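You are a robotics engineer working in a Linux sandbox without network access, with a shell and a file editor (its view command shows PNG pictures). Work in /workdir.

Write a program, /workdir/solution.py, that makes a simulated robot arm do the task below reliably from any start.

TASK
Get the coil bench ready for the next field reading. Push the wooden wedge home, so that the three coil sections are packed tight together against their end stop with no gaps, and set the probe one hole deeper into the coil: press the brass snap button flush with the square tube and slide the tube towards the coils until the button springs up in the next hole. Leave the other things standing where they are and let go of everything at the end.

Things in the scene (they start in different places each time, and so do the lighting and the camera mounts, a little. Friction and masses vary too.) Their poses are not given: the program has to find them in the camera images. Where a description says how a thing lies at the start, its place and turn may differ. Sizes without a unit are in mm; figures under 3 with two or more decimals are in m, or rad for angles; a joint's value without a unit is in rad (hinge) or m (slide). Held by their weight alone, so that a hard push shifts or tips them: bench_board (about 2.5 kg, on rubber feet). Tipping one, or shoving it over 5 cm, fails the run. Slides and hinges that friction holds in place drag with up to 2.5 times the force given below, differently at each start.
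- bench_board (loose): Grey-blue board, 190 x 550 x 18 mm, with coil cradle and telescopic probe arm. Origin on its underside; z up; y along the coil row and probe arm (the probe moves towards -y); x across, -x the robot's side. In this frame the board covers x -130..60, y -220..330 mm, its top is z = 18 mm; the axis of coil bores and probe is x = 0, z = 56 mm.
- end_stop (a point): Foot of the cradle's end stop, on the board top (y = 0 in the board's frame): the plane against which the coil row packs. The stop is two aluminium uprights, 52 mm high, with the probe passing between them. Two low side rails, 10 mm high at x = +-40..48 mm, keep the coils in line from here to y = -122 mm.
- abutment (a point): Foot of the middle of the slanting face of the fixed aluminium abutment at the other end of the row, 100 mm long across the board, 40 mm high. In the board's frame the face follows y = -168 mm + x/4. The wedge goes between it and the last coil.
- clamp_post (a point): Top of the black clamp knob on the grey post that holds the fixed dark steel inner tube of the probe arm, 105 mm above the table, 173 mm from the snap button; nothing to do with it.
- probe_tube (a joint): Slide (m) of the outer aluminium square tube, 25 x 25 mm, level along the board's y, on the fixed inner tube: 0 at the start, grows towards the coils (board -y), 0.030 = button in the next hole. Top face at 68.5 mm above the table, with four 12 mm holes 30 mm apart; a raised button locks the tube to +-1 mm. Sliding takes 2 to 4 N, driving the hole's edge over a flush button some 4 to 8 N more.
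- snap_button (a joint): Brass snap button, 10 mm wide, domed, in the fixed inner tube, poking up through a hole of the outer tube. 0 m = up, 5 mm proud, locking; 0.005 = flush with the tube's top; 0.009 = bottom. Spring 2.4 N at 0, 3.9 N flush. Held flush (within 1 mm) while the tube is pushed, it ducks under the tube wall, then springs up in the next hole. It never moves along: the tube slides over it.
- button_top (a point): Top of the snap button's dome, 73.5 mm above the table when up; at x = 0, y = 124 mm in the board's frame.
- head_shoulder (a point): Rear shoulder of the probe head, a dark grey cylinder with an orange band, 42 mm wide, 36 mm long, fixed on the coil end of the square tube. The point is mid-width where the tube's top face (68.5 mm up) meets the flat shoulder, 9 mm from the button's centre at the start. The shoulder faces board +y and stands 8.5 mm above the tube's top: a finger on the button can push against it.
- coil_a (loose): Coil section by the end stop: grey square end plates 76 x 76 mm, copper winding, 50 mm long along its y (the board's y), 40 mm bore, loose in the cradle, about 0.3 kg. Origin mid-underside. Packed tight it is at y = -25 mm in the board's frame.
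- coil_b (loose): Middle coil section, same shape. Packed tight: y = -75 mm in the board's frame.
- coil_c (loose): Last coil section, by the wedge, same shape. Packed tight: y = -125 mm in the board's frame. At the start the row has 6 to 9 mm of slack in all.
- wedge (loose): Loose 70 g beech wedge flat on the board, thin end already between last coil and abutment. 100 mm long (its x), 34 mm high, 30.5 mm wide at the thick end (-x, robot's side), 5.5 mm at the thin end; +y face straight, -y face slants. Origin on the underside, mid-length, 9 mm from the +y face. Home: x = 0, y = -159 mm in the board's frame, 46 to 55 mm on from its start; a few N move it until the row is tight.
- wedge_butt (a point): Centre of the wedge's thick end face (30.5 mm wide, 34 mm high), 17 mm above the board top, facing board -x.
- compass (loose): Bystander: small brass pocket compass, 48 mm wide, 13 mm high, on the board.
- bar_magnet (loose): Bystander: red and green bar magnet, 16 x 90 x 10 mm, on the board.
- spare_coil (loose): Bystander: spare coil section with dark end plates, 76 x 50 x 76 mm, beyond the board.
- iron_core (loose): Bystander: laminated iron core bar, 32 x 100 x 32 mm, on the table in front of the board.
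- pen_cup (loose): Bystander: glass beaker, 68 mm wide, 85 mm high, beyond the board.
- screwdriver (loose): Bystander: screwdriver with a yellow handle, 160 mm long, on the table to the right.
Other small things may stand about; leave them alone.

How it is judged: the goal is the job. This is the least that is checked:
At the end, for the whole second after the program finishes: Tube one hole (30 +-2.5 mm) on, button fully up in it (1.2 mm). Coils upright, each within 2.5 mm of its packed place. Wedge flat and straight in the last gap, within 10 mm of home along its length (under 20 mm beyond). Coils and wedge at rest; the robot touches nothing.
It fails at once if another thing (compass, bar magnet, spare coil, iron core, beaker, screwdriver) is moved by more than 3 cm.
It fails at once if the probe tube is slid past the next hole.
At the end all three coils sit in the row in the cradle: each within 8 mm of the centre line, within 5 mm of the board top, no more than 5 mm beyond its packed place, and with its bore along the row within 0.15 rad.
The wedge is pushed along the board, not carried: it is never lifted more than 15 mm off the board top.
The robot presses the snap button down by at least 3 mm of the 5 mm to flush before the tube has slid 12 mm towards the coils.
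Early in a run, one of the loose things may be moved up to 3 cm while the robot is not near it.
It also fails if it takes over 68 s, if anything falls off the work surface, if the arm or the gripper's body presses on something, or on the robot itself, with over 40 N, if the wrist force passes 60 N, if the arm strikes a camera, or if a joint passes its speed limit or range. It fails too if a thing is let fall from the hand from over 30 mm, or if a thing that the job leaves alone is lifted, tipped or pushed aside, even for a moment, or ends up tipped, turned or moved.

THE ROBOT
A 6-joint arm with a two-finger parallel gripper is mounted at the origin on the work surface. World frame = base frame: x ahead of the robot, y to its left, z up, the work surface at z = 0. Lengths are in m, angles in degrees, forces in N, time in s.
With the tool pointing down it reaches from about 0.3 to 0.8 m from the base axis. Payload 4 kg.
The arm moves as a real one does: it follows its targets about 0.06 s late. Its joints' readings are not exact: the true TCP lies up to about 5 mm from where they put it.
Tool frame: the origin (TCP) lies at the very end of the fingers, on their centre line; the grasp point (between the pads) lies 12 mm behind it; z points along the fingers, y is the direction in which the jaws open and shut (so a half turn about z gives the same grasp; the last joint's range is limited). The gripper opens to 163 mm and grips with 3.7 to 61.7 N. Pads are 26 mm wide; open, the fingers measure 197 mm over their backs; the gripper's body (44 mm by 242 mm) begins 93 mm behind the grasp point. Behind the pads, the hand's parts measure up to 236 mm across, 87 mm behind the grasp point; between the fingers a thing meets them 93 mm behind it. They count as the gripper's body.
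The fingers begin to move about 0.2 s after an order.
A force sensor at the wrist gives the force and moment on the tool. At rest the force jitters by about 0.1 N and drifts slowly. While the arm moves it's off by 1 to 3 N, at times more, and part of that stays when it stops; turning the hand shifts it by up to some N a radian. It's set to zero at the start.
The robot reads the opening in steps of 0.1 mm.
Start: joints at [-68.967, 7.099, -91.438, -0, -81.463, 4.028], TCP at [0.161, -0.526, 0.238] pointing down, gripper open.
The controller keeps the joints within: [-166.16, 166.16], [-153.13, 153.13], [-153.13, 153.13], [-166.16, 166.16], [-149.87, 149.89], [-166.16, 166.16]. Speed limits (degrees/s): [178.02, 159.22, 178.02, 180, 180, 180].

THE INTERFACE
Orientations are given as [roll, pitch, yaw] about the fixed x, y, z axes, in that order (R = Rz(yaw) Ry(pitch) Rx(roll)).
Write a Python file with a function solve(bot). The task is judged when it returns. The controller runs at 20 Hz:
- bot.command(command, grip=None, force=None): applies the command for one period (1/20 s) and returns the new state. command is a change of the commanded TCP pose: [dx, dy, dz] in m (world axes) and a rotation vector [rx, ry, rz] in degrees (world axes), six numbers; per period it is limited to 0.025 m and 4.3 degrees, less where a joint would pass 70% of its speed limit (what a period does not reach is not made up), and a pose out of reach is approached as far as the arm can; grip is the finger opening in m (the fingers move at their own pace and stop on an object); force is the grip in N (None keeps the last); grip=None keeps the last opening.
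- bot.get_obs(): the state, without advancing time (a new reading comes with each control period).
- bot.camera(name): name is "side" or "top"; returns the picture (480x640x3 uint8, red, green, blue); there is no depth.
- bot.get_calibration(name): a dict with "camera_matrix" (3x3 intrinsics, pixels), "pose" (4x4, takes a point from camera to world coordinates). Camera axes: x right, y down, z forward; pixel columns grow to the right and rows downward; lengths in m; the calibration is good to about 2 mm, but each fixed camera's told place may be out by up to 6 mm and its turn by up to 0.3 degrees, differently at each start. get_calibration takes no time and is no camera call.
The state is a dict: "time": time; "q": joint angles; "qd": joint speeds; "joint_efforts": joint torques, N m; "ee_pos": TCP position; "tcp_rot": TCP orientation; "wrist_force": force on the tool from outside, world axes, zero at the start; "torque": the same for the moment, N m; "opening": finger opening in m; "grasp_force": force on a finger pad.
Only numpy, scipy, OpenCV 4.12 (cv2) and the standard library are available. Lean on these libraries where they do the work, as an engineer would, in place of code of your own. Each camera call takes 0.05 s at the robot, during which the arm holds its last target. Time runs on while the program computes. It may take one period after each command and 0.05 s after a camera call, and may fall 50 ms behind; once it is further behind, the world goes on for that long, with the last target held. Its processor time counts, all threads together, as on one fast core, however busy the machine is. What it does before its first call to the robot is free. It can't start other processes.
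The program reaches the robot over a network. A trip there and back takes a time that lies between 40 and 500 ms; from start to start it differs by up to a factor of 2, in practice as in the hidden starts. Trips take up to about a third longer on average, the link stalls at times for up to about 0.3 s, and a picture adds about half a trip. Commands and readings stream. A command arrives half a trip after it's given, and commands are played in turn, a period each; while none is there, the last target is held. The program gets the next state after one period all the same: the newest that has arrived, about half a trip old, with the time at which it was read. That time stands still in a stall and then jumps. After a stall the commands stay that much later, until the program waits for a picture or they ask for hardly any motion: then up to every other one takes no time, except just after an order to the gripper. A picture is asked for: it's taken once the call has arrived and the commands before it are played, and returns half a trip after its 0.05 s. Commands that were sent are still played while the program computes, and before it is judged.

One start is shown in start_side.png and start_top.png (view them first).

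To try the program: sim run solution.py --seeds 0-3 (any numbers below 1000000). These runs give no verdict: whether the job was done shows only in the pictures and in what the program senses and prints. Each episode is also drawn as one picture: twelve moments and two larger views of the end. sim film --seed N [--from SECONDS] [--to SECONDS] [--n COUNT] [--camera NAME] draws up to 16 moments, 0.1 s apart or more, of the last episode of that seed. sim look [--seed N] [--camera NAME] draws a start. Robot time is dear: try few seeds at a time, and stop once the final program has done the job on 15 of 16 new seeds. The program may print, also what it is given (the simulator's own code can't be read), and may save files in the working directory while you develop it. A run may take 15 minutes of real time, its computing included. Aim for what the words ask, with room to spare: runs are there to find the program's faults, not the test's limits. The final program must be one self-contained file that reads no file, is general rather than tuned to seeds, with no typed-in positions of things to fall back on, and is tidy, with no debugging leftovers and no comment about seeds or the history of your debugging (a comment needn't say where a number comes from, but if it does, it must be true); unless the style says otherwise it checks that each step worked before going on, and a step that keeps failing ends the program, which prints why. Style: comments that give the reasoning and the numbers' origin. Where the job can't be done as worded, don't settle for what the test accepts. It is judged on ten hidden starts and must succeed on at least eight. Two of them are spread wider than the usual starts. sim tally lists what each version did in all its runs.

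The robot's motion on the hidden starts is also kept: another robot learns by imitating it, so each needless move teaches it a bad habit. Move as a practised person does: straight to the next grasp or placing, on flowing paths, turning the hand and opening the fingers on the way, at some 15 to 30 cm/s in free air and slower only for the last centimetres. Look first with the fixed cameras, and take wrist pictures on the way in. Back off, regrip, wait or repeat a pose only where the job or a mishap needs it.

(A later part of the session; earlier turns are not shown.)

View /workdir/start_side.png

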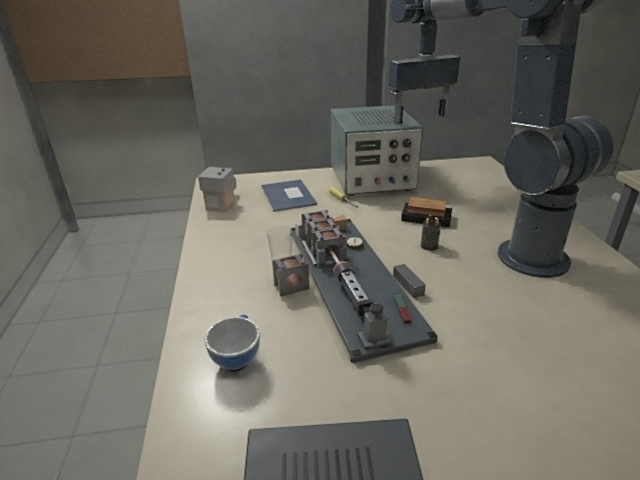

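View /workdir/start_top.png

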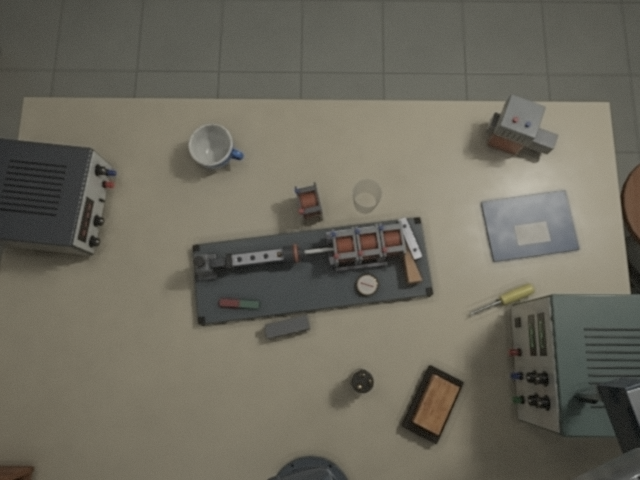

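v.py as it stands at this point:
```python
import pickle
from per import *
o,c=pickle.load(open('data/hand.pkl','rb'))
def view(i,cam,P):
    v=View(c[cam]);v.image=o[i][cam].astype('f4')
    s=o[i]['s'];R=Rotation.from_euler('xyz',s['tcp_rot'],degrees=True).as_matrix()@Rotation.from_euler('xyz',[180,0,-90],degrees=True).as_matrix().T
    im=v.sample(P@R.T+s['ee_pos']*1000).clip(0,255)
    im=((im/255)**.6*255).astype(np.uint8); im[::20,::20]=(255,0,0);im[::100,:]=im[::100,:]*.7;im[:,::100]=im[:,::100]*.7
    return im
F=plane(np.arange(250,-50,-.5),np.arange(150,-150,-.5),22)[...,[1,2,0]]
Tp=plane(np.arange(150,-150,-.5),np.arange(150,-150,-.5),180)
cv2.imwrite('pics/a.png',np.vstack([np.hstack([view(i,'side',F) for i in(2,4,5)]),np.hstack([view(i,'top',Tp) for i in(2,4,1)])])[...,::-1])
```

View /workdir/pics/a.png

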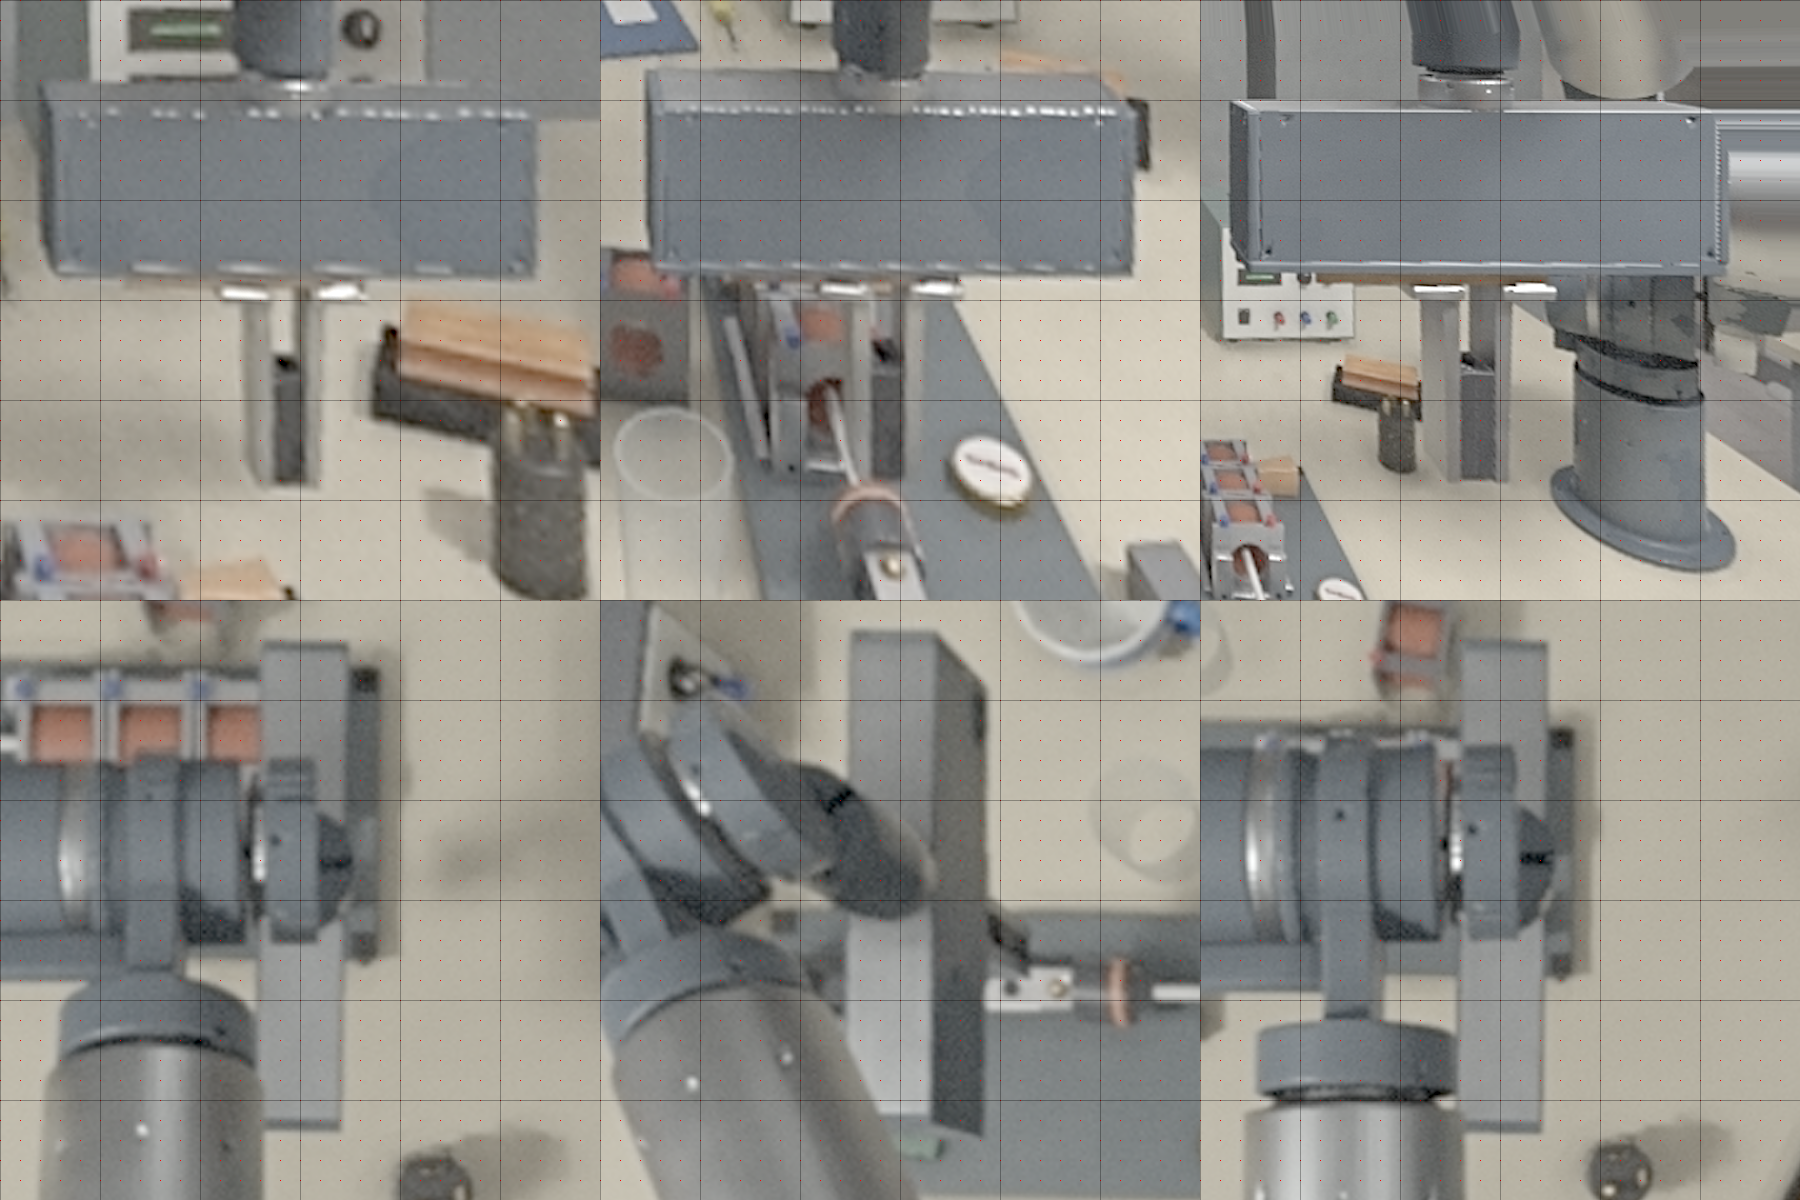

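```bash
cd /workdir; cat > p1.py <<'E'
"""Coil bench: push the wedge home, then set the probe one hole deeper.

Both jobs are done with the shut fingers pointing down and the jaws along the board's x.
The cameras' mounts (6 mm, 0.3 degrees) and the arm (5 mm) together are out by more than the
button is wide, so above each job the hand is measured in the same pictures as the bench,
where those errors cancel. The last millimetres of each push go by the wrist force.

Lengths are in mm, angles in degrees, forces in N. Points are in the board's frame unless
called "world". A board pose is [x, y, z, yaw] in the world.
"""
import itertools

import cv2
import numpy as np
from scipy.interpolate import BPoly
from scipy.optimize import least_squares
from scipy.spatial.transform import Rotation

X, Y, Z = np.eye(3)

# The bench, from the task's description.
BOARD_BOX = np.array([[-130.0, -220.0, 0.0], [60.0, 330.0, 18.0]])
BOARD_TOP = 18.0
WEDGE_TOP = BOARD_TOP + 34.0
BUTT_HOME = np.array([-50.0, -165.25])  # middle of the thick end with the wedge at (0, -159)
TUBE_TOP = 68.5
BUTTON_Y = 124.0
BUTTON_TOP = 73.5
SHOULDER_Y = BUTTON_Y - 9.0
HEAD_TOP = TUBE_TOP + 8.5
PITCH = 30.0
HOLES_BEFORE = BUTTON_Y + PITCH * np.array([1, 2, 3])  # the three holes without the button
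HOLES_AFTER = BUTTON_Y + PITCH * np.array([-1, 1, 2])

# The hand about its TCP, along the board's axes, from the robot's description.
TIP_HALF_X = (197.0 - 163.0) / 2  # one finger's thickness
TIP_HALF_Y = 26.0 / 2
BODY_BOX = np.array([[-121.0, -22.0, 105.0], [121.0, 22.0, 185.0]])  # top: measured in pictures
# The pads are V-grooved: in pictures the shut tip has a hollow out to 5.5 mm from its middle,
# in which the dome would stay up. So the button goes under the middle of one finger's flat.
FLAT_X = (5.5 + TIP_HALF_X) / 2

PERIOD = 0.05  # s
TRIES = 3


class Failure(Exception):
    """A step that cannot be completed; the message says why."""


def turn(yaw):
    return Rotation.from_euler("z", yaw, degrees=True).as_matrix()


def to_world(board, points):
    return np.asarray(points, float) @ turn(board[3]).T + board[:3]


def to_board(board, points):
    return (np.asarray(points, float) - board[:3]) @ turn(board[3])


def level_grid(xs, ys, z):
    """Points of a level plane; rows run along x and columns along y."""
    x, y = np.meshgrid(xs, ys, indexing="ij")
    return np.stack([x, y, np.full(x.shape, float(z))], axis=-1)


# ---------------------------------------------------------------------------------- seeing

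class View:
    """A fixed camera, its latest picture, and the board's pose as this camera sees it.

    Each camera keeps a board pose of its own, which takes up the error of its mount.
    """

    def __init__(self, bot, name):
        calibration = bot.get_calibration(name)
        pose = np.asarray(calibration["pose"])
        self.bot, self.name = bot, name
        self.eye = pose[:3, 3] * 1000
        self.projection = pose[:3, :3] @ np.asarray(calibration["camera_matrix"]).T
        self.board = np.zeros(4)
        self.shoot()
        self.first_image = self.image  # the scene without the hand over the bench

    def shoot(self):
        self.image = self.bot.camera(self.name).astype(np.float32)

    def pixels(self, points, board=None):
        world = to_world(self.board if board is None else board, points)
        rays = (world - self.eye) @ self.projection
        return rays[..., :2] / rays[..., 2:]

    def sample(self, points, board=None):
        return colours(self.image, self.pixels(points, board))


def colours(image, pixels):
    return cv2.remap(image, pixels.astype(np.float32), None, cv2.INTER_LINEAR,
                     borderMode=cv2.BORDER_REPLICATE)


def box_edges(view, box, outline_only):
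    """Points every 8 mm on a box's visible edges, and their outward normals in the picture."""
    eye = to_board(view.board, view.eye)
    faces_seen = np.array([eye < box[0], eye > box[1]], int)
    centre = view.pixels(box.mean(axis=0))
    points, normals = [], []
    for (a, b), i, j in itertools.product(((0, 1), (0, 2), (1, 2)), (0, 1), (0, 1)):
        seen = faces_seen[i, a] + faces_seen[j, b]  # 1 on the outline, 2 inside it
        if seen == 0 or (seen == 2 and outline_only):
            continue
        ends = box.copy()
        ends[:, a], ends[:, b] = box[i, a], box[j, b]
        first, last = view.pixels(ends)
        du, dv = (last - first) / np.linalg.norm(last - first)
        normal = np.array([dv, -du])
        along = np.linspace(*ends, int(np.linalg.norm(ends[1] - ends[0]) / 8) + 1)[1:-1]
        points.extend(along)
        normals.extend([normal * np.sign(normal @ (first - centre))] * len(along))
    return np.array(points), np.array(normals)


def search_board(top):
    """Rough board pose: a dark rectangle of the board's size with lighter table around it."""
    cell = 6.0
    xs, ys = np.arange(150, 900, cell), np.arange(-660, 660, cell)  # the table within reach
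    red = top.sample(level_grid(xs, ys, BOARD_TOP), np.zeros(4))[..., 0]
    # The board is under half as red as the table; most shadows are over three quarters.
    dark = np.interp(red / np.percentile(red, 70), [0.5, 0.75], [1, 0]).astype(np.float32)
    middle, half = BOARD_BOX.mean(axis=0), np.ptp(BOARD_BOX, axis=0) / 2
    span = np.arange(-55, 56) * cell
    around = level_grid(span, span, 0)
    candidates = []
    for yaw in range(-45, 46, 3):  # the board's -x side faces the robot
        beyond = np.abs(around @ turn(yaw)) - half
        beyond = np.maximum(beyond[..., 0], beyond[..., 1])
        rim, ring = (beyond > -30) & (beyond < 0), (beyond > 0) & (beyond < 24)
        kernel = (rim / rim.sum() - ring / ring.sum()).astype(np.float32)
        _, score, _, (j, i) = cv2.minMaxLoc(cv2.filter2D(dark, -1, kernel))
        origin = [xs[i], ys[j], middle[2]] - turn(yaw) @ middle
        candidates.append((score, *origin, yaw))
    return np.array(max(candidates)[1:])


def find_holes(view, holes_y, reach):
    """Shift of a row of dark holes in the tube's top from `holes_y`, or None if not there."""
    cell, margin = 0.5, 12
    xs = np.arange(-reach - margin, reach + margin + cell, cell)
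    ys = np.arange(holes_y[0] + xs[0], holes_y[-1] + xs[-1] + cell, cell)
    shade = np.log(view.sample(level_grid(xs, ys, TUBE_TOP))[..., 1] + 10)
    # Closing with a square wider than the 12 mm holes fills them: what it adds is the holes.
    square = np.ones((round(16 / cell) + 1,) * 2, np.uint8)
    depth = cv2.GaussianBlur(cv2.morphologyEx(shade, cv2.MORPH_BLACKHAT, square), (0, 0), 3 / cell)
    spots = depth - cv2.GaussianBlur(depth, (0, 0), 6 / cell)
    edge = round(margin / cell)
    each = np.array([spots[:, j:j + len(xs)][edge:-edge, edge:-edge]
                     for j in np.round((holes_y - holes_y[0]) / cell).astype(int)])
    _, _, _, (j, i) = cv2.minMaxLoc(np.maximum(each, 0).prod(axis=0))
    view.dbg = each[:, i, j]
    if each[:, i, j].min() < 0.08:
        return None
    return np.array([xs[edge + i], xs[edge + j], 0.0])


def fit_outline(view, reach, holes_seen=None):
    """Fit view.board to the dark-to-light edges within `reach` pixels of the board's outline.

    Returns the share of the outline that then lies within a pixel of such an edge.
    """
    points, normals = box_edges(view, BOARD_BOX, outline_only=True)
    holes = level_grid([0], HOLES_BEFORE, TUBE_TOP)[0]
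    steps = np.arange(-reach - 0.5, reach + 0.6, 0.25)
    across = view.pixels(points)[:, None] + steps[:, None] * normals[:, None]
    red = np.sqrt(colours(view.image, across)[..., 0])  # the root favours the board over shadows
    rise = red[:, 4:] - red[:, :-4]
    found = across[np.arange(len(points)), rise.argmax(axis=1) + 2]
    clear = rise.max(axis=1) > 0.6

    def misfit(guess):
        board = np.insert(guess, 2, 0.0)  # flat on the table
        errors = ((view.pixels(points, board) - found) * normals).sum(axis=1)[clear]
        if holes_seen is None:
            return errors
        # The holes lie next to the button and cast no shadows: each counts as 25 edge points.
        return np.r_[errors, np.repeat(view.pixels(holes, board) - holes_seen, 25)]

    fit = least_squares(misfit, np.delete(view.board, 2), x_scale=[1, 1, 0.3], ftol=1e-4,
                        loss="cauchy" if holes_seen is None else "soft_l1", f_scale=reach / 5)
    view.board = np.insert(fit.x, 2, 0.0)
    return np.sum(np.abs(fit.fun[:clear.sum()]) < 1) / len(points)


def locate_board(top, side):
    """Give both views their board pose, from its outline and the tube's holes."""
    guess = search_board(top)
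    for view in (top, side):
        view.board = guess
        fit_outline(view, 8)
        fit_outline(view, 4)
        shift = find_holes(view, HOLES_BEFORE, reach=20)
        holes = level_grid([0], HOLES_BEFORE, TUBE_TOP)[0]
        share = fit_outline(view, 2, None if shift is None else view.pixels(holes + shift))
        view.dbg2 = share, shift
        if share < 0.25:
            raise Failure(f"the {view.name} camera does not show the bench board")
        guess = view.board


def find_butt(view):
    """(x, y) of the middle of the wedge's thick end, or None where no wedge is seen."""
    cell = 0.5
    xs, ys = np.arange(-150, -20, cell), np.arange(-225, -135, cell)
    red, green, blue = cv2.split(view.sample(level_grid(xs, ys, WEDGE_TOP)) + 1)
    # In the pictures beech is less blue than the table and more green than the copper.
    wood = (blue < 0.68 * red) & (green > 0.64 * red) & (green < 0.86 * red) & (red > 55)
    wood = cv2.morphologyEx(wood.astype(np.uint8), cv2.MORPH_OPEN, np.ones((9, 9), np.uint8))
    count, labels, stats, _ = cv2.connectedComponentsWithStats(wood)
    areas = stats[1:, cv2.CC_STAT_AREA] * cell ** 2
    if count < 2 or areas.max() < 150:  # at home some 700 mm2 of its top lie in this window
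        return None
    i, j = np.nonzero(labels == 1 + areas.argmax())
    end = np.percentile(xs[i], 1)
    return np.array([end, np.median(ys[j][xs[i] < end + 8])])


def find_hand(view, tcp):
    """Pixel of the middle of the gripper's body, searched around where `tcp` puts it."""
    points, normals = box_edges(view, BODY_BOX + tcp, outline_only=False)
    pixels = view.pixels(points)

    def edge_step(image, at):
        return colours(image, at + 0.7 * normals) - colours(image, at - 0.7 * normals)

    best = np.zeros(2)
    for span in (np.arange(-12, 13.0), np.arange(-1, 1.1, 0.2)):  # 12 pixels are about 2 cm
        shifts = best + np.array(list(itertools.product(span, span)))
        at = pixels + shifts[:, None]
        now, before = edge_step(view.image, at), edge_step(view.first_image, at)
        # Edges that were there before the hand came do not count; glints count only so much.
        strength = np.minimum(np.abs(now).mean(axis=2), np.abs(now - before).mean(axis=2))
        scores = (strength / (strength + 15)).mean(axis=1)
        best = shifts[scores.argmax()]
    view.dbg = best, scores.max()
    return view.pixels(BODY_BOX.mean(axis=0) + tcp) + best


def locate_hand(views, tcp):
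    """Where the TCP truly is over the board, given that the arm believes it is at `tcp`."""
    seen = np.array([find_hand(view, tcp) for view in views])

    def misfit(guess):
        expected = [view.pixels(BODY_BOX.mean(axis=0) + guess) for view in views]
        # Half a pixel in a picture weighs as much as the arm's 5 mm.
        return np.r_[(expected - seen).ravel() / 0.5, (guess - tcp) / 5]

    fit = least_squares(misfit, tcp)
    print("hand", (fit.x - tcp).round(1), (fit.fun[:4] / 2).round(1), [v.dbg for v in views])
    return fit.x
E
cat > off.py <<'E'
class Fake:
    def __init__(s,cal,im): s.cal=cal;s.im=im
    def get_calibration(s,n): return s.cal[n]
    def camera(s,n): return s.im[n]
E
cat > v.py <<'E'
import pickle,time
from p1 import *
from off import Fake
np.set_printoptions(suppress=True,precision=2,linewidth=200);cv2.setNumThreads(1)
for s in range(12):
    d=pickle.load(open(f'data/s{s}.pkl','rb'))
    b=Fake({c:d[c+'_cal'] for c in('top','side')},{c:d[c][0] for c in('top','side')})
    top,side=View(b,'top'),View(b,'side');t=time.process_time();locate_board(top,side);t=time.process_time()-t
    print(s,top.board,side.board-top.board,top.dbg,side.dbg,'%.2f %s'%top.dbg2,'%.2f %s'%side.dbg2,'\n    ',find_holes(top,HOLES_BEFORE,6),find_holes(side,HOLES_BEFORE,6),find_holes(side,HOLES_AFTER,4),side.dbg,find_butt(top),find_butt(side),round(t,2))
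o,c=pickle.load(open('data/hand.pkl','rb'))
b=Fake(c,o[0]);top,side=View(b,'top'),View(b,'side');locate_board(top,side);B=(top.board+side.board)/2
for i in (1,2,3,4):
    b.im=o[i];top.shoot();side.shoot();t=time.process_time()
    locate_hand((top,side),to_board(B,o[i]['s']['ee_pos']*1000));print(time.process_time()-t,find_holes(side,HOLES_BEFORE,6),find_butt(side))
for i in (1,2,3,4):
    b.im=o[i];top.shoot();side.shoot();locate_board(top,side);print(top.board,side.board,top.dbg2,side.dbg2)
E
OPENBLAS_NUM_THREADS=1 python3 v.py
```

```text
0 [539.46 143.7    0.    -0.46] [-4.24  1.54  0.    0.33] [0.46 0.49 0.48] [0.59 0.61 0.61] 0.89 [-1.  1.  0.] 0.37 [-3.   3.5  0. ] 
     [-0.5  0.   0. ] [-0.5 -0.5  0. ] None [0.01 0.07 0.09] [-102.5 -175. ] [-103.5 -166.5] 0.11
1 [533.02 153.97   0.    10.58] [ 5.32 -6.91  0.   -0.04] [0.43 0.46 0.44] [0.44 0.46 0.47] 0.46 [-4.   1.5  0. ] 0.33 [-2.5  3.   0. ] 
     [-0.5  0.   0. ] [0. 0. 0.] None [-0.01  0.03  0.05] [-103. -173.] [-102.  -169.5] 0.09
2 [578.65 -89.24   0.    -9.36] [2.66 8.39 0.   0.35] [0.44 0.47 0.44] [0.41 0.4  0.47] 0.88 [0.  1.5 0. ] 0.59 [-1.   4.5  0. ] 
     [0.  0.5 0. ] [0.  0.5 0. ] None [-0.01  0.05 -0.02] [ -99. -175.] [ -92.5 -155.5] 0.09
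3 [555.45 -34.74   0.     1.44] [-0.52  1.45  0.    0.46] [0.49 0.48 0.43] [0.46 0.45 0.46] 0.66 [1.5 2.  0. ] 0.73 [0.5 2.  0. ] 
     [0.5 0.  0. ] [0.5 0.5 0. ] None [-0.02  0.01 -0.02] [-101.5 -175.5] [ -98. -164.] 0.09
4 [583.   -19.68   0.    -9.75] [7.3  6.37 0.   0.42] [0.47 0.49 0.5 ] [0.44 0.43 0.44] 0.57 [ 0. -2.  0.] 0.58 [-0.5 -6.5  0. ] 
     [0. 0. 0.] [ 0.  -0.5  0. ] None [0.   0.09 0.07] [ -92.5 -172.5] [ -91.5 -157.5] 0.09
5 [622.01 -14.25   0.    -4.89] [2.7  0.98 0.   0.1 ] [0.48 0.47 0.46] [0.5  0.55 0.52] 0.69 [-1.   0.5  0. ] 0.58 [-3.   3.5  0. ] 
     [-0.5  0.   0. ] [-1.5  0.5  0. ] None [0.   0.03 0.04] [-102.55 -173.  ] [ -97.5 -160.5] 0.09
6 [ 596.65 -132.04    0.     -2.51] [ 0.38  3.82  0.   -0.26] [0.41 0.42 0.42] [0.4  0.48 0.52] 0.72 [0. 1. 0.] 0.78 [-1.  3.  0.] 
     [-0.5  0.   0. ] [-0.5  0.5  0. ] None [-0.03  0.05  0.08] [-100. -174.] [-101.5 -159.5] 0.09
7 [532.25 138.89   0.    -6.35] [4.54 3.21 0.   0.2 ] [0.46 0.46 0.5 ] [0.53 0.55 0.56] 0.52 [2.5 2.5 0. ] 0.65 [1.5 0.5 0. ] 
     [0.5 0.5 0. ] [0. 0. 0.] None [0.01 0.12 0.15] [ -95.49 -172.5 ] [ -89. -161.] 0.09
8 [546.09  63.54   0.     6.57] [-5.25 -5.61  0.    0.03] [0.54 0.52 0.52] [0.63 0.57 0.54] 0.82 [-0.5  0.   0. ] 0.77 [-0.5  1.   0. ] 
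     [-0.5  0.   0. ] [-0.5  0.   0. ] None [-0.03  0.16  0.13] [ -99.5 -174.5] [ -95.  -156.5] 0.09
9 [665.75 -73.28   0.     6.45] [ 0.61 12.28  0.    0.5 ] [0.43 0.45 0.43] [0.44 0.41 0.42] 0.84 [-1.  1.  0.] 0.46 [-3.  6.  0.] 
     [0. 0. 0.] [-1.  0.  0.] None [0.01 0.12 0.1 ] [-105.5 -172.5] [ -98.5 -158. ] 0.09
10 [549.82 -96.02   0.    -8.13] [1.06 9.29 0.   0.34] [0.39 0.45 0.41] [0.29 0.3  0.3 ] 0.59 [-2.5  0.5  0. ] 0.65 [-2.   3.5  0. ] 
     [-0.5  0.   0. ] [-0.5  0.5  0. ] None [-0.02  0.01  0.04] [-100.5 -172.5] [ -97.5 -154. ] 0.09
11 [553.12  -9.99   0.    -9.89] [12.06 -4.56  0.    0.07] [0.42 0.45 0.43] [0.4  0.4  0.42] 0.76 [ 0. -1.  0.] 0.80 [-1.   1.5  0. ] 
     [0. 0. 0.] [0.  0.5 0. ] None [-0.01  0.1   0.04] [-100.  -173.5] [ -98.5 -156.5] 0.09
hand [ 2.1 -0.8  6.6] [ 0.2 -0.6  0.9  0.3] [(array([ 0.2, -1.2]), np.float32(0.4878933)), (array([-1.6, -3.4]), np.float32(0.41657224))]
0.019378539999999944 [-0.5  0.   0. ] [-103.5 -166.5]
hand [ 4.3 -0.   6.9] [-0.   0.3 -0.3  0.1] [(array([-0., -3.]), np.float32(0.495045)), (array([-1.2, -2.8]), np.float32(0.5216604))]
0.014341771999999864 [-0.5  0.   0. ] [-103.5 -166. ]
hand [4.9 0.6 6.7] [ 0.   0.2 -0.1  0.1] [(array([-0.4, -3.4]), np.float32(0.4899774)), (array([-1.6, -2.8]), np.float32(0.44109288))]
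0.01346133100000002 [-0.5 -0.5  0. ] [-103.5 -166. ]
hand [ 6.4  1.  10.1] [ 0.   0.3 -0.2  0.1] [(array([-2.2, -5. ]), np.float32(0.515033)), (array([-3. , -4.8]), np.float32(0.57929385))]
0.017181866000000046 [-0.5  0.   0. ] None
[539.29 144.02   0.    -0.51] [535.46 144.78   0.    -0.1 ] (np.float64(0.65), array([-1. ,  1.5,  0. ])) (np.float64(0.37222222222222223), array([-3.,  3.,  0.]))
[538.83 143.85   0.    -0.58] [535.48 145.01   0.    -0.06] (np.float64(0.7166666666666667), array([-1.5,  1.5,  0. ])) (np.float64(0.39444444444444443), array([-3.,  3.,  0.]))
[538.9  143.93   0.    -0.55] [535.38 144.82   0.    -0.11] (np.float64(0.65), array([-1.5,  1.5,  0. ])) (np.float64(0.39444444444444443), array([-3.,  3.,  0.]))
[539.68 131.07   0.    -0.49] [533.51 145.21   0.    -0.71] (np.float64(0.5888888888888889), None) (np.float64(0.2722222222222222), array([-2.5,  4. ,  0. ]))
```

```bash
cd /workdir; python3 - <<'E'
s=open('p1.py').read()
s=s.replace("BODY_BOX = np.array([[-121.0, -22.0, 105.0], [121.0, 22.0, 185.0]])  # top: measured in pictures","# The gripper's housing; its two heights are measured in a close picture of the hand.\nBODY_BOX = np.array([[-121.0, -22.0, 109.5], [121.0, 22.0, 191.5]])").replace("< 0.08","< 0.15")
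open('p1.py','w').write(s)
E
cat > p2.py <<'E'


class Arm:
    def __init__(self, bot):
        self.bot = bot
        self.state = bot.get_obs()
        self.world_target = np.asarray(self.state["ee_pos"]) * 1000
        self.attitude = Rotation.from_euler("xyz", self.state["tcp_rot"], degrees=True)
        self.board = np.zeros(4)
        self.force_zero = np.zeros(3)

    @property
    def target(self):
        return to_board(self.board, self.world_target)

    @property
    def tcp(self):
        return to_board(self.board, np.asarray(self.state["ee_pos"]) * 1000)

    @property
    def force(self):
        return (self.state["wrist_force"] - self.force_zero) @ turn(self.board[3])

    def step(self, move=(0, 0, 0), spin=(0, 0, 0), grip=None):
        world_move = turn(self.board[3]) @ move
        self.world_target = self.world_target + world_move
        self.state = self.bot.command(np.r_[world_move / 1000, spin], grip=grip)

    def glide(self, *controls, end_speed=0.0, grip=None):
        curve = BPoly(np.array([self.target, *controls])[:, None], [0, 1])(np.linspace(0, 1, 200))
        run = np.r_[0, np.cumsum(np.linalg.norm(np.diff(curve, axis=0), axis=1))]
        speed = np.minimum(280, np.sqrt(np.minimum(2*600*run, end_speed**2+2*600*(run[-1]-run))))
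        time = np.r_[0, np.cumsum(2*np.diff(run)/(speed[1:]+speed[:-1]))]
        marks = np.interp(np.linspace(0,time[-1],int(np.ceil(time[-1]/PERIOD))+1), time, run)
        wanted = Rotation.from_euler("xyz", [180, 0, self.board[3]-90], degrees=True)
        spin = (wanted*self.attitude.inv()).as_rotvec(degrees=True)
        self.attitude = wanted
        for a,b in zip(marks,marks[1:]):
            p=np.array([np.interp(b,run,c) for c in curve.T])
            self.step(p-self.target, spin*(b-a)/run[-1], grip); grip=None

def look(arm, views):
    arm.step(); arm.step()
    for v in views: v.shoot()
    arm.state=arm.bot.get_obs()
    true=locate_hand(views, arm.tcp)
    arm.board[:3]-=turn(arm.board[3])@(true-arm.tcp)
    arm.force_zero=np.array(arm.state["wrist_force"])

def solve(bot):
    top,side=views=View(bot,"top"),View(bot,"side")
    locate_board(top,side)
    butt=find_butt(top)
    arm=Arm(bot); arm.board=(top.board+side.board)/2
    bot.arm=arm
    land=np.array([butt[0]-TIP_HALF_X-10,butt[1]+4,BOARD_TOP+10])
    hover=land+[-12,0,55]
    print(arm.board,butt)
    arm.glide(np.r_[(.3*arm.target+.7*hover)[:2],arm.target[2]+30],hover,grip=0.0)
    look(arm,views)
    bot.tag='wedge'
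    arm.glide(land-[12,0,0],land-[12,0,0],land+[3,0,0],end_speed=50)
    home=np.array([BUTT_HOME[0]-TIP_HALF_X,BUTT_HOME[1]+3,land[2]])
    d=(home-arm.target)/np.linalg.norm(home-arm.target)
    while -arm.force[0]<14 and arm.target[0]<home[0]+10:
        arm.step(d*PERIOD*np.interp(home[0]-arm.target[0],[4,18],[10,50]))
    for k in range(6): arm.step()
    print('wedge end',arm.tcp,arm.force)
    bot.tag=''
    hover=np.array([-FLAT_X,SHOULDER_Y+TIP_HALF_Y+4.5,95])
    p=arm.target
    arm.glide(p+[-20,0,10],p+[-10,0,170],hover+[0,-150,60],hover+[0,0,50],hover)
    look(arm,views); print('butt',find_butt(top))
    bot.tag='press'
    arm.glide(hover-[0,0,6],np.r_[hover[:2],80],end_speed=15)
    while arm.force[2]<5.5 and arm.target[2]>60: arm.step(-Z*PERIOD*10)
    for k in range(4): arm.step()
    print('press',arm.tcp,arm.force)
    bot.tag='slide'
    end=SHOULDER_Y+TIP_HALF_Y-PITCH
    while arm.force[1]<(28 if arm.tcp[1]>end+10 else 20) and arm.target[1]>end-5:
        arm.step(-Y*PERIOD*15+Z*np.clip((arm.force[2]-7)*.01,-.1,.1))
    for k in range(6): arm.step()
    bot.tag=''
    p=arm.target
    arm.glide(p+[0,6,6],p+[0,8,70])
    look(arm,views);print(find_holes(side,HOLES_AFTER,6),side.dbg)
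E
cat > dev.py <<'E'
import numpy as np, pickle, traceback
np.set_printoptions(suppress=True,precision=2,linewidth=200)
G={'__name__':'sol'}; exec(open('/workdir/solution.py').read(),G)
class W:
    def __init__(s,b): s.b=b;s.log=[];s.pics=[];s.tag='';s.arm=None
    def command(s,c,grip=None,force=None):
        st=s.b.command(c,grip=grip,force=force); a=s.arm; a.state=st
        s.log.append((s.tag,np.r_[st['time'],a.target,a.tcp,a.force],st)); return st
    def camera(s,n):
        im=s.b.camera(n); s.pics.append((n,im,s.b.get_obs())); return im
    def get_obs(s): return s.b.get_obs()
    def get_calibration(s,n): return s.b.get_calibration(n)
def solve(bot):
    w=W(bot); cal={c:bot.get_calibration(c) for c in('top','side')}
    n=int(abs(cal['top']['pose'][0][3])*1e6); print('id',n)
    try: G['solve'](w)
    except Exception: print(traceback.format_exc())
    finally: pickle.dump((w.log,w.pics,cal),open('/workdir/data/r%d.pkl'%n,'wb'))
E
cat > lg.py <<'E'
import pickle,sys,numpy as np
L,_,_=pickle.load(open(f'data/r{sys.argv[1]}.pkl','rb'))
for t,r,s in L:
    if t and (len(sys.argv)<3 or t in sys.argv[2:]): print(t,'%.2f'%r[0],' '.join('%6.1f'%v for v in r[1:]))
E
cat p1.py p2.py > solution.py; sim run dev.py --seeds 0; python3 lg.py 332736
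```

```text
seed 0: ran (15.4 s, 0.09 s of it while the program computed)
  peaks (forces smoothed over 0.04 s; joint_speed as a share of its limit): {'wrist_N': 29.96, 'joint_speed': 0.27}
  printed:
    id 332736
    [537.38 144.47   0.    -0.28] [-102.5 -175. ]
    hand [4.3 0.6 0.7] [-0.1  0.4 -0.5 -0.1] [(array([-0.2, -2.8]), np.float32(0.51541775)), (array([-1.2, -0. ]), np.float32(0.5499053))]
    wedge end [ -69.91 -162.71   28.01] [-14.63   4.13   7.82]
    hand [1.4 1.  2.7] [ 0.1 -0.   0.1  0. ] [(array([-1., -1.]), np.float32(0.52797323)), (array([-0.6, -1. ]), np.float32(0.5949039))]
    butt [ -50. -165.]
    press [-10.66 132.4   70.05] [-3.65 -0.88 20.16]
    hand [-0.1 -0.3 -1.3] [-0.  0. -0. -0.] [(array([0.4, 0.2]), np.float32(0.5035921)), (array([-0. ,  0.6]), np.float32(0.54601955))]
    [-1.5 -3.   0. ] [0.58 0.57 0.55]
seed 0 drawn, picture: /workdir/pics/film_14_0.png
1 run
wedge 3.38 -137.2 -170.4   82.9 -137.8 -170.7   84.3   -0.2   -0.2   -0.0
wedge 3.43 -137.4 -170.4   80.8 -137.7 -170.7   84.3   -0.2   -0.0    0.2
wedge 3.48 -137.7 -170.5   77.3 -137.3 -170.7   84.2   -0.5    0.4    0.2
wedge 3.52 -138.1 -170.5   72.3 -136.4 -170.7   83.7   -0.0    0.1   -0.1
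wedge 3.58 -138.5 -170.6   65.8 -134.7 -170.7   81.9   -0.0   -0.1    0.7
wedge 3.63 -139.1 -170.7   58.0 -134.1 -170.7   78.5   -0.8   -0.2   -0.4
wedge 3.67 -139.6 -170.8   48.7 -134.2 -170.7   75.0   -0.3   -0.1    0.7
wedge 3.73 -139.6 -170.9   39.8 -135.5 -170.7   65.1   -0.3   -0.1    0.9
wedge 3.78 -138.4 -171.0   32.5 -136.6 -170.7   55.9   -0.1   -0.6    1.6
wedge 3.83 -134.2 -171.0   28.6 -137.6 -170.8   47.9    1.2   -0.3    0.4
wedge 3.88 -129.7 -171.0   28.0 -138.6 -170.8   37.1    0.2   -0.2   -1.0
wedge 3.92 -126.5 -171.0   28.0 -138.5 -170.8   30.9   -0.6    0.4   -0.8
wedge 3.98 -124.0 -170.6   28.0 -137.4 -170.8   25.0   -1.7    0.2   -0.7
wedge 4.03 -121.6 -170.3   28.0 -134.8 -170.7   23.7   -1.2    0.9   -0.8
wedge 4.08 -119.1 -169.9   28.0 -128.9 -170.4   24.8    0.3   -1.2   -0.1
wedge 4.13 -116.6 -169.5   28.0 -123.9 -170.2   26.7    0.3   -2.3   -0.1
wedge 4.18 -114.1 -169.2   28.0 -120.0 -170.1   28.4    0.0   -1.1    0.2
wedge 4.23 -111.7 -168.8   28.0 -116.9 -170.0   29.5   -0.3   -0.8    0.5
wedge 4.28 -109.2 -168.5   28.0 -114.4 -169.9   29.9   -0.5    0.0    0.0
wedge 4.33 -106.7 -168.1   28.0 -112.5 -169.8   29.9   -1.7    0.1    0.6
wedge 4.38 -104.2 -167.7   28.0 -109.9 -169.7   29.6   -1.9    0.4    0.4
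wedge 4.43 -101.8 -167.4   28.0 -107.8 -169.6   29.2   -1.6    0.3    0.5
wedge 4.47  -99.3 -167.0   28.0 -106.0 -169.6   29.0   -1.1    0.9   -0.0
wedge 4.53  -96.8 -166.6   28.0 -103.3 -169.2   28.8   -1.1    1.0   -0.0
wedge 4.58  -94.3 -166.3   28.0 -100.7 -168.7   28.7   -1.0    0.3    0.2
wedge 4.63  -91.9 -165.9   28.0  -98.1 -168.2   28.7   -0.5    0.6   -0.1
wedge 4.68  -89.4 -165.5   28.0  -95.6 -167.6   28.7   -4.4    0.4    1.4
wedge 4.73  -86.9 -165.2   28.0  -93.1 -167.0   28.6   -4.5    1.0    3.0
wedge 4.78  -84.5 -164.8   28.0  -91.0 -166.6   28.6   -5.2    1.1    1.7
wedge 4.83  -82.1 -164.5   28.0  -88.1 -166.0   28.5   -3.8    1.8    0.1
wedge 4.88  -80.0 -164.2   28.0  -86.0 -165.6   28.5   -5.1    2.1    0.5
wedge 4.93  -78.2 -163.9   28.0  -83.5 -165.1   28.5   -5.8    4.4    1.2
wedge 4.98  -76.7 -163.7   28.0  -81.6 -164.8   28.4   -7.6    2.9    3.7
wedge 5.03  -75.4 -163.5   28.0  -80.1 -164.5   28.4   -7.9    3.1    3.0
wedge 5.08  -74.3 -163.3   28.0  -78.1 -164.2   28.3   -8.4    3.5    2.6
wedge 5.13  -73.3 -163.2   28.0  -76.9 -164.0   28.2   -9.8    3.1    3.1
wedge 5.18  -72.5 -163.1   28.0  -75.8 -163.8   28.2   -9.2    3.1    3.0
wedge 5.23  -71.8 -163.0   28.0  -74.7 -163.6   28.2   -7.8    3.7    2.0
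wedge 5.28  -71.2 -162.9   28.0  -73.9 -163.5   28.2   -7.5    3.4    1.2
wedge 5.33  -70.7 -162.8   28.0  -73.1 -163.4   28.2   -7.2    3.9    0.3
wedge 5.38  -70.2 -162.7   28.0  -72.5 -163.2   28.2   -9.5    4.6    1.8
wedge 5.43  -69.7 -162.6   28.0  -72.4 -163.2   28.1  -12.2    3.1    6.0
wedge 5.48  -69.2 -162.6   28.0  -72.3 -163.2   28.1  -13.4    3.0    7.1
wedge 5.53  -68.7 -162.5   28.0  -71.9 -163.1   28.1  -13.3    4.4    6.3
wedge 5.58  -68.2 -162.4   28.0  -71.5 -163.0   28.1  -13.8    4.9    6.6
wedge 5.63  -67.7 -162.4   28.0  -71.2 -162.9   28.1  -15.5    4.1    8.2
wedge 5.68  -67.7 -162.4   28.0  -70.9 -162.9   28.1  -15.2    4.7    8.6
wedge 5.72  -67.7 -162.4   28.0  -70.5 -162.8   28.1  -13.7    4.5    7.1
wedge 5.78  -67.7 -162.4   28.0  -70.1 -162.7   28.1  -14.2    4.2    7.2
wedge 5.83  -67.7 -162.4   28.0  -69.9 -162.7   28.0  -14.8    4.1    7.6
wedge 5.88  -67.7 -162.4   28.0  -69.9 -162.7   28.0  -14.8    3.9    7.8
wedge 5.92  -67.7 -162.4   28.0  -69.9 -162.7   28.0  -14.6    4.1    7.8
press 8.28   -9.9  133.4   97.0   -9.3  133.2   99.3    0.3    0.1   -0.2
press 8.32  -10.2  133.2   95.2   -9.3  133.2   99.2    0.1   -0.5    0.0
press 8.38  -10.6  133.0   92.1   -9.3  133.2   99.0    0.0   -0.4   -0.2
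press 8.43  -11.0  132.7   87.7   -9.1  133.3   98.4    0.0   -0.3    0.6
press 8.47  -11.2  132.5   83.9   -9.0  133.4   96.6   -0.4   -0.3    1.0
press 8.52  -11.2  132.5   81.3   -9.2  133.3   93.9   -0.4    0.8    0.5
press 8.57  -11.2  132.5   80.0   -9.9  132.8   89.4    0.9   -0.4   -1.0
press 8.62  -11.2  132.5   79.5  -11.0  132.1   84.6    0.2   -1.5   -1.3
press 8.68  -11.2  132.5   79.0  -12.2  131.4   80.3    0.2   -0.7   -1.6
press 8.72  -11.2  132.5   78.5  -12.5  131.2   78.7    0.1   -0.4   -0.2
press 8.78  -11.2  132.5   78.0  -12.3  131.3   78.0    0.9   -0.2   -0.7
press 8.82  -11.2  132.5   77.5  -12.1  131.5   78.1    0.1    0.2   -0.5
press 8.88  -11.2  132.5   77.0  -11.8  131.7   78.1    0.1   -0.1   -0.6
press 8.93  -11.2  132.5   76.5  -11.5  131.8   78.1   -0.1   -0.1    0.2
press 8.97  -11.2  132.5   76.0  -11.2  132.0   78.1    0.0   -0.6    0.1
press 9.02  -11.2  132.5   75.5  -11.0  132.1   78.0   -0.1   -0.2    0.1
press 9.07  -11.2  132.5   75.0  -10.8  132.3   77.7   -0.1   -0.4    0.0
press 9.12  -11.2  132.5   74.5  -10.6  132.4   77.4    0.0   -0.1    0.2
press 9.18  -11.2  132.5   74.0  -10.5  132.4   76.9   -0.0   -0.2   -0.1
press 9.22  -11.2  132.5   73.5  -10.5  132.5   76.5   -0.1   -0.6   -0.3
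press 9.28  -11.2  132.5   73.0  -10.5  132.5   75.7    0.1    0.1    0.4
press 9.32  -11.2  132.5   72.5  -10.6  132.4   75.2    0.2   -0.1    0.2
press 9.37  -11.2  132.5   72.0  -10.6  132.4   74.6    0.7    0.2    1.9
press 9.43  -11.2  132.5   71.5  -10.6  132.4   74.0    0.5    0.2    2.6
press 9.45  -11.2  132.5   71.0  -10.6  132.4   73.8    0.5    0.2    2.5
press 9.53  -11.2  132.5   70.5  -10.6  132.4   73.1    0.8    0.2    2.3
press 9.57  -11.2  132.5   70.0  -10.7  132.4   72.5    1.4   -0.1    2.5
press 9.62  -11.2  132.5   69.5  -10.7  132.4   72.1    1.8   -0.2    3.0
press 9.68  -11.2  132.5   69.0  -10.7  132.4   71.6    1.5   -0.6    3.4
press 9.72  -11.2  132.5   68.5  -10.7  132.4   71.1    1.4   -0.2    2.8
press 9.77  -11.2  132.5   68.0  -10.8  132.4   70.6    1.5    0.1    3.4
press 9.82  -11.2  132.5   67.5  -10.7  132.4   70.2    0.3   -1.0   12.5
press 9.87  -11.2  132.5   67.5  -10.7  132.4   70.1   -0.7   -1.3   17.4
press 9.91  -11.2  132.5   67.5  -10.7  132.4   70.1   -2.0   -1.8   18.9
press 9.97  -11.2  132.5   67.5  -10.7  132.4   70.0   -3.7   -0.8   20.5
press 10.03  -11.2  132.5   67.5  -10.7  132.4   70.1   -3.7   -0.9   20.2
slide 10.07  -11.2  131.8   67.6  -10.7  132.4   70.1   -3.9   -1.0   20.6
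slide 10.12  -11.2  131.0   67.7  -10.7  132.4   70.1   -3.7   -0.8   20.3
slide 10.18  -11.2  130.2   67.8  -10.7  132.4   70.1   -4.1    0.4   20.8
slide 10.22  -11.2  129.5   67.9  -10.6  132.4   70.0   -5.8    2.7   23.3
slide 10.27  -11.2  128.7   68.0  -10.6  132.3   69.9   -7.4    5.0   28.9
slide 10.32  -11.2  128.0   68.1  -10.6  132.0   69.9   -7.7    6.5   28.5
slide 10.38  -11.2  127.2   68.2  -10.6  131.7   70.0   -7.0    7.7   26.3
slide 10.43  -11.2  126.5   68.3  -10.6  131.0   70.0   -6.4    8.3   25.9
slide 10.47  -11.2  125.7   68.4  -10.6  130.4   70.0   -5.8    8.7   25.0
slide 10.52  -11.2  125.0   68.5  -10.6  129.7   70.0   -6.1    9.3   23.6
slide 10.57  -11.2  124.2   68.6  -10.6  129.1   70.0   -5.7    9.5   22.9
slide 10.62  -11.2  123.5   68.7  -10.6  128.5   70.0   -5.1    9.8   21.9
slide 10.67  -11.2  122.7   68.8  -10.6  127.8   70.0   -3.9    9.0   21.6
slide 10.72  -11.2  122.0   68.9  -10.7  126.8   70.0   -3.3    7.0   21.0
slide 10.77  -11.2  121.2   69.0  -10.7  126.0   70.0   -3.7    6.0   21.0
slide 10.82  -11.2  120.5   69.1  -10.7  125.0   70.0   -3.0    5.4   19.9
slide 10.88  -11.2  119.7   69.2  -10.7  124.0   70.1   -2.7    5.8   19.1
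slide 10.92  -11.2  119.0   69.3  -10.7  123.3   70.1   -1.7    5.8   18.4
slide 10.97  -11.2  118.2   69.4  -10.7  122.4   70.1   -1.7    5.6   17.6
slide 11.02  -11.2  117.5   69.5  -10.7  121.8   70.1   -1.3    5.7   17.0
slide 11.07  -11.2  116.7   69.6  -10.7  120.9   70.1   -1.3    5.9   15.6
slide 11.12  -11.2  116.0   69.7  -10.7  120.1   70.1   -1.2    5.5   15.4
slide 11.18  -11.2  115.2   69.8  -10.7  119.3   70.1   -1.2    5.9   14.3
slide 11.22  -11.2  114.5   69.8  -10.7  118.5   70.2   -0.2    5.9   14.0
slide 11.27  -11.2  113.7   69.9  -10.7  117.9   70.2   -0.4    5.8   13.7
slide 11.32  -11.2  113.0   70.0  -10.7  117.0   70.2   -0.4    5.6   12.8
slide 11.38  -11.2  112.2   70.0  -10.7  116.2   70.2    0.3    5.4   12.3
slide 11.42  -11.2  111.5   70.1  -10.7  115.6   70.2    0.6    5.2   11.4
slide 11.47  -11.2  110.7   70.1  -10.8  114.8   70.2    0.7    5.7   10.8
slide 11.52  -11.2  110.0   70.2  -10.8  114.0   70.2    1.0    5.8   10.8
slide 11.57  -11.2  109.2   70.2  -10.8  113.3   70.2    1.1    6.1   10.8
slide 11.62  -11.2  108.5   70.3  -10.8  112.4   70.2    1.1    5.7   11.0
slide 11.68  -11.2  107.7   70.3  -10.8  111.6   70.2    1.4    5.3   10.6
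slide 11.72  -11.2  107.0   70.3  -10.8  110.9   70.2    1.8    5.5   10.5
slide 11.76  -11.2  106.2   70.4  -10.8  110.4   70.2    1.8    5.5   10.1
slide 11.82  -11.2  105.5   70.4  -10.8  109.4   70.2    1.8    5.2    9.4
slide 11.87  -11.2  104.7   70.4  -10.8  108.7   70.2    1.7    4.8    9.3
slide 11.93  -11.2  104.0   70.4  -10.8  107.7   70.2    2.8    4.4    9.4
slide 11.97  -11.2  103.2   70.5  -10.8  106.9   70.3    3.1    3.6    8.8
slide 12.02  -11.2  102.5   70.5  -10.8  106.2   70.3    3.1    2.8    8.5
slide 12.07  -11.2  101.7   70.5  -10.8  105.3   70.3    4.0    2.1    8.7
slide 12.12  -11.2  101.0   70.5  -10.8  104.2   70.2    4.1    2.7    8.5
slide 12.18  -11.2  100.2   70.5  -10.8  103.5   70.2    2.7    4.1    8.4
slide 12.22  -11.2   99.5   70.5  -10.8  103.0   70.2    2.6    4.2    8.6
slide 12.28  -11.2   98.7   70.6  -10.8  102.2   70.2    2.7    4.7    7.9
slide 12.32  -11.2   98.0   70.6  -10.8  101.6   70.2    3.1    4.6    7.8
slide 12.37  -11.2   97.2   70.6  -10.8  101.0   70.2    1.5    7.7    7.6
slide 12.43  -11.2   96.5   70.6  -10.9  100.2   70.2    1.1    7.9    7.6
slide 12.47  -11.2   95.8   70.6  -11.0   99.6   70.2    0.7    8.0    8.4
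slide 12.53  -11.2   95.0   70.6  -11.0   98.9   70.2    0.8    8.3    8.0
slide 12.57  -11.2   94.3   70.6  -11.1   98.3   70.3    0.7    8.6    8.0
slide 12.62  -11.2   93.5   70.6  -11.1   97.4   70.3    0.2   10.5    7.9
slide 12.68  -11.2   92.8   70.6  -11.1   97.1   70.3   -0.7   13.5    7.2
slide 12.72  -11.2   92.8   70.6  -11.1   96.9   70.3   -0.5   16.0    6.4
slide 12.77  -11.2   92.8   70.6  -11.1   96.8   70.3   -0.6   17.9    5.9
slide 12.82  -11.2   92.8   70.6  -11.1   96.7   70.3   -0.2   19.2    4.7
slide 12.88  -11.2   92.8   70.6  -11.1   96.6   70.3    0.3   19.0    4.1
slide 12.93  -11.2   92.8   70.6  -11.1   96.6   70.3    0.4   18.7    4.2
slide 12.97  -11.2   92.8   70.6  -11.1   96.6   70.3    0.4   18.6    4.4
```

View /workdir/pics/film_14_0.png

```bash
cd /workdir; sim tally; cat > ends.py <<'E'
import pickle,sys
from p1 import *
from off import Fake
rows=[]
for n in sys.argv[1:]:
    L,P,c=pickle.load(open(f'data/r{n}.pkl','rb'))
    I={k:[p[1] for p in P if p[0]==k] for k in c}
    b=Fake(c,{k:I[k][0] for k in c});top,side=View(b,'top'),View(b,'side');locate_board(top,side)
    g=level_grid(np.arange(70,-140,-1.),np.arange(340,-230,-1.),18)
    a=side.sample(g)
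    b.im={k:I[k][-1] for k in c};top.shoot();side.shoot()
    e=side.sample(g)
    m=np.zeros(a.shape[:2],'u1');m[130:,:]=1
    print(n,'board shift',cv2.findTransformECC(a[...,0].copy(),e[...,0].copy(),np.eye(2,3,dtype='f4'),cv2.MOTION_TRANSLATION,(3,50,1e-5),m,3)[1][:,2])
    rows.append(np.hstack([top.sample(level_grid(np.arange(60,-70,-.6),np.arange(180,-210,-.6),68.5)),side.sample(level_grid(np.arange(60,-70,-.6),np.arange(250,50,-.6),68.5))]))
if len(rows)%2: rows.append(rows[0]*0)
im=np.vstack([np.hstack(rows[i:i+2]) for i in range(0,len(rows),2)])
cv2.imwrite('pics/a.png',(im*1.5).clip(0,255).astype('u1')[...,::-1])
E
python3 ends.py 332736
```

View /workdir/pics/a.png

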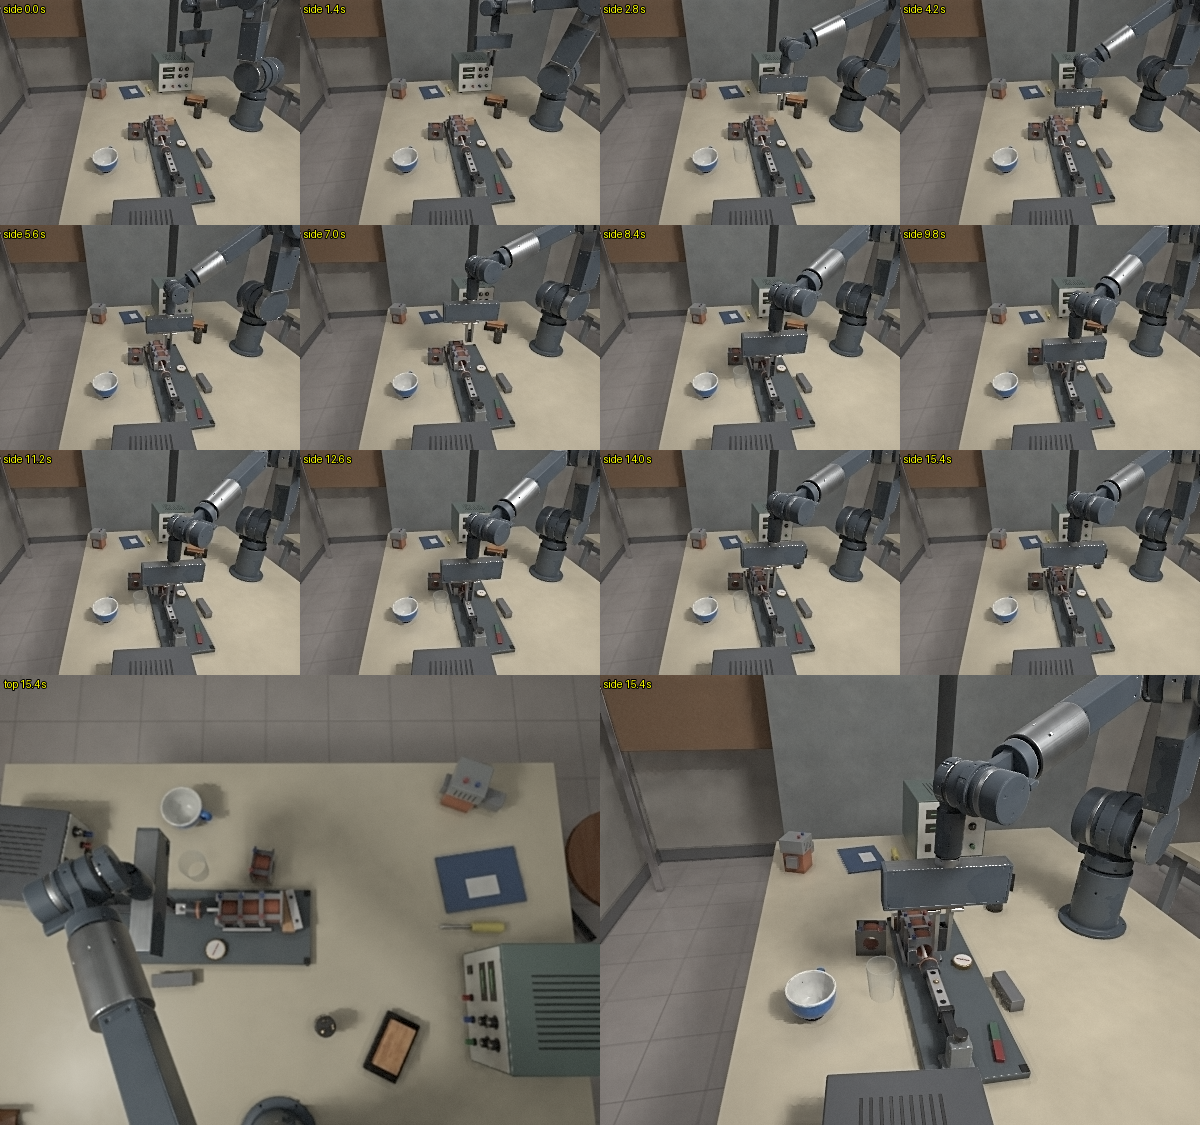

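```text
version 1, cap.py: 4 runs, on seeds 0-3; peak wrist force 0 N, highest fall 0 mm, largest shift of a thing to be left alone 0 mm
version 2, cap2.py: 1 runs, on seeds 0; peak wrist force 2 N, highest fall 0 mm, largest shift of a thing to be left alone 0 mm
version 3, cap3.py: 8 runs, on seeds 4-11; peak wrist force 0 N, highest fall 0 mm, largest shift of a thing to be left alone 0 mm
version 4, dev.py: 1 runs, on seeds 0; peak wrist force 30 N, highest fall 0 mm, largest shift of a thing to be left alone 2 mm
The program as it stands hasn't run.
332736 board shift [2.749776  0.7087465]
```

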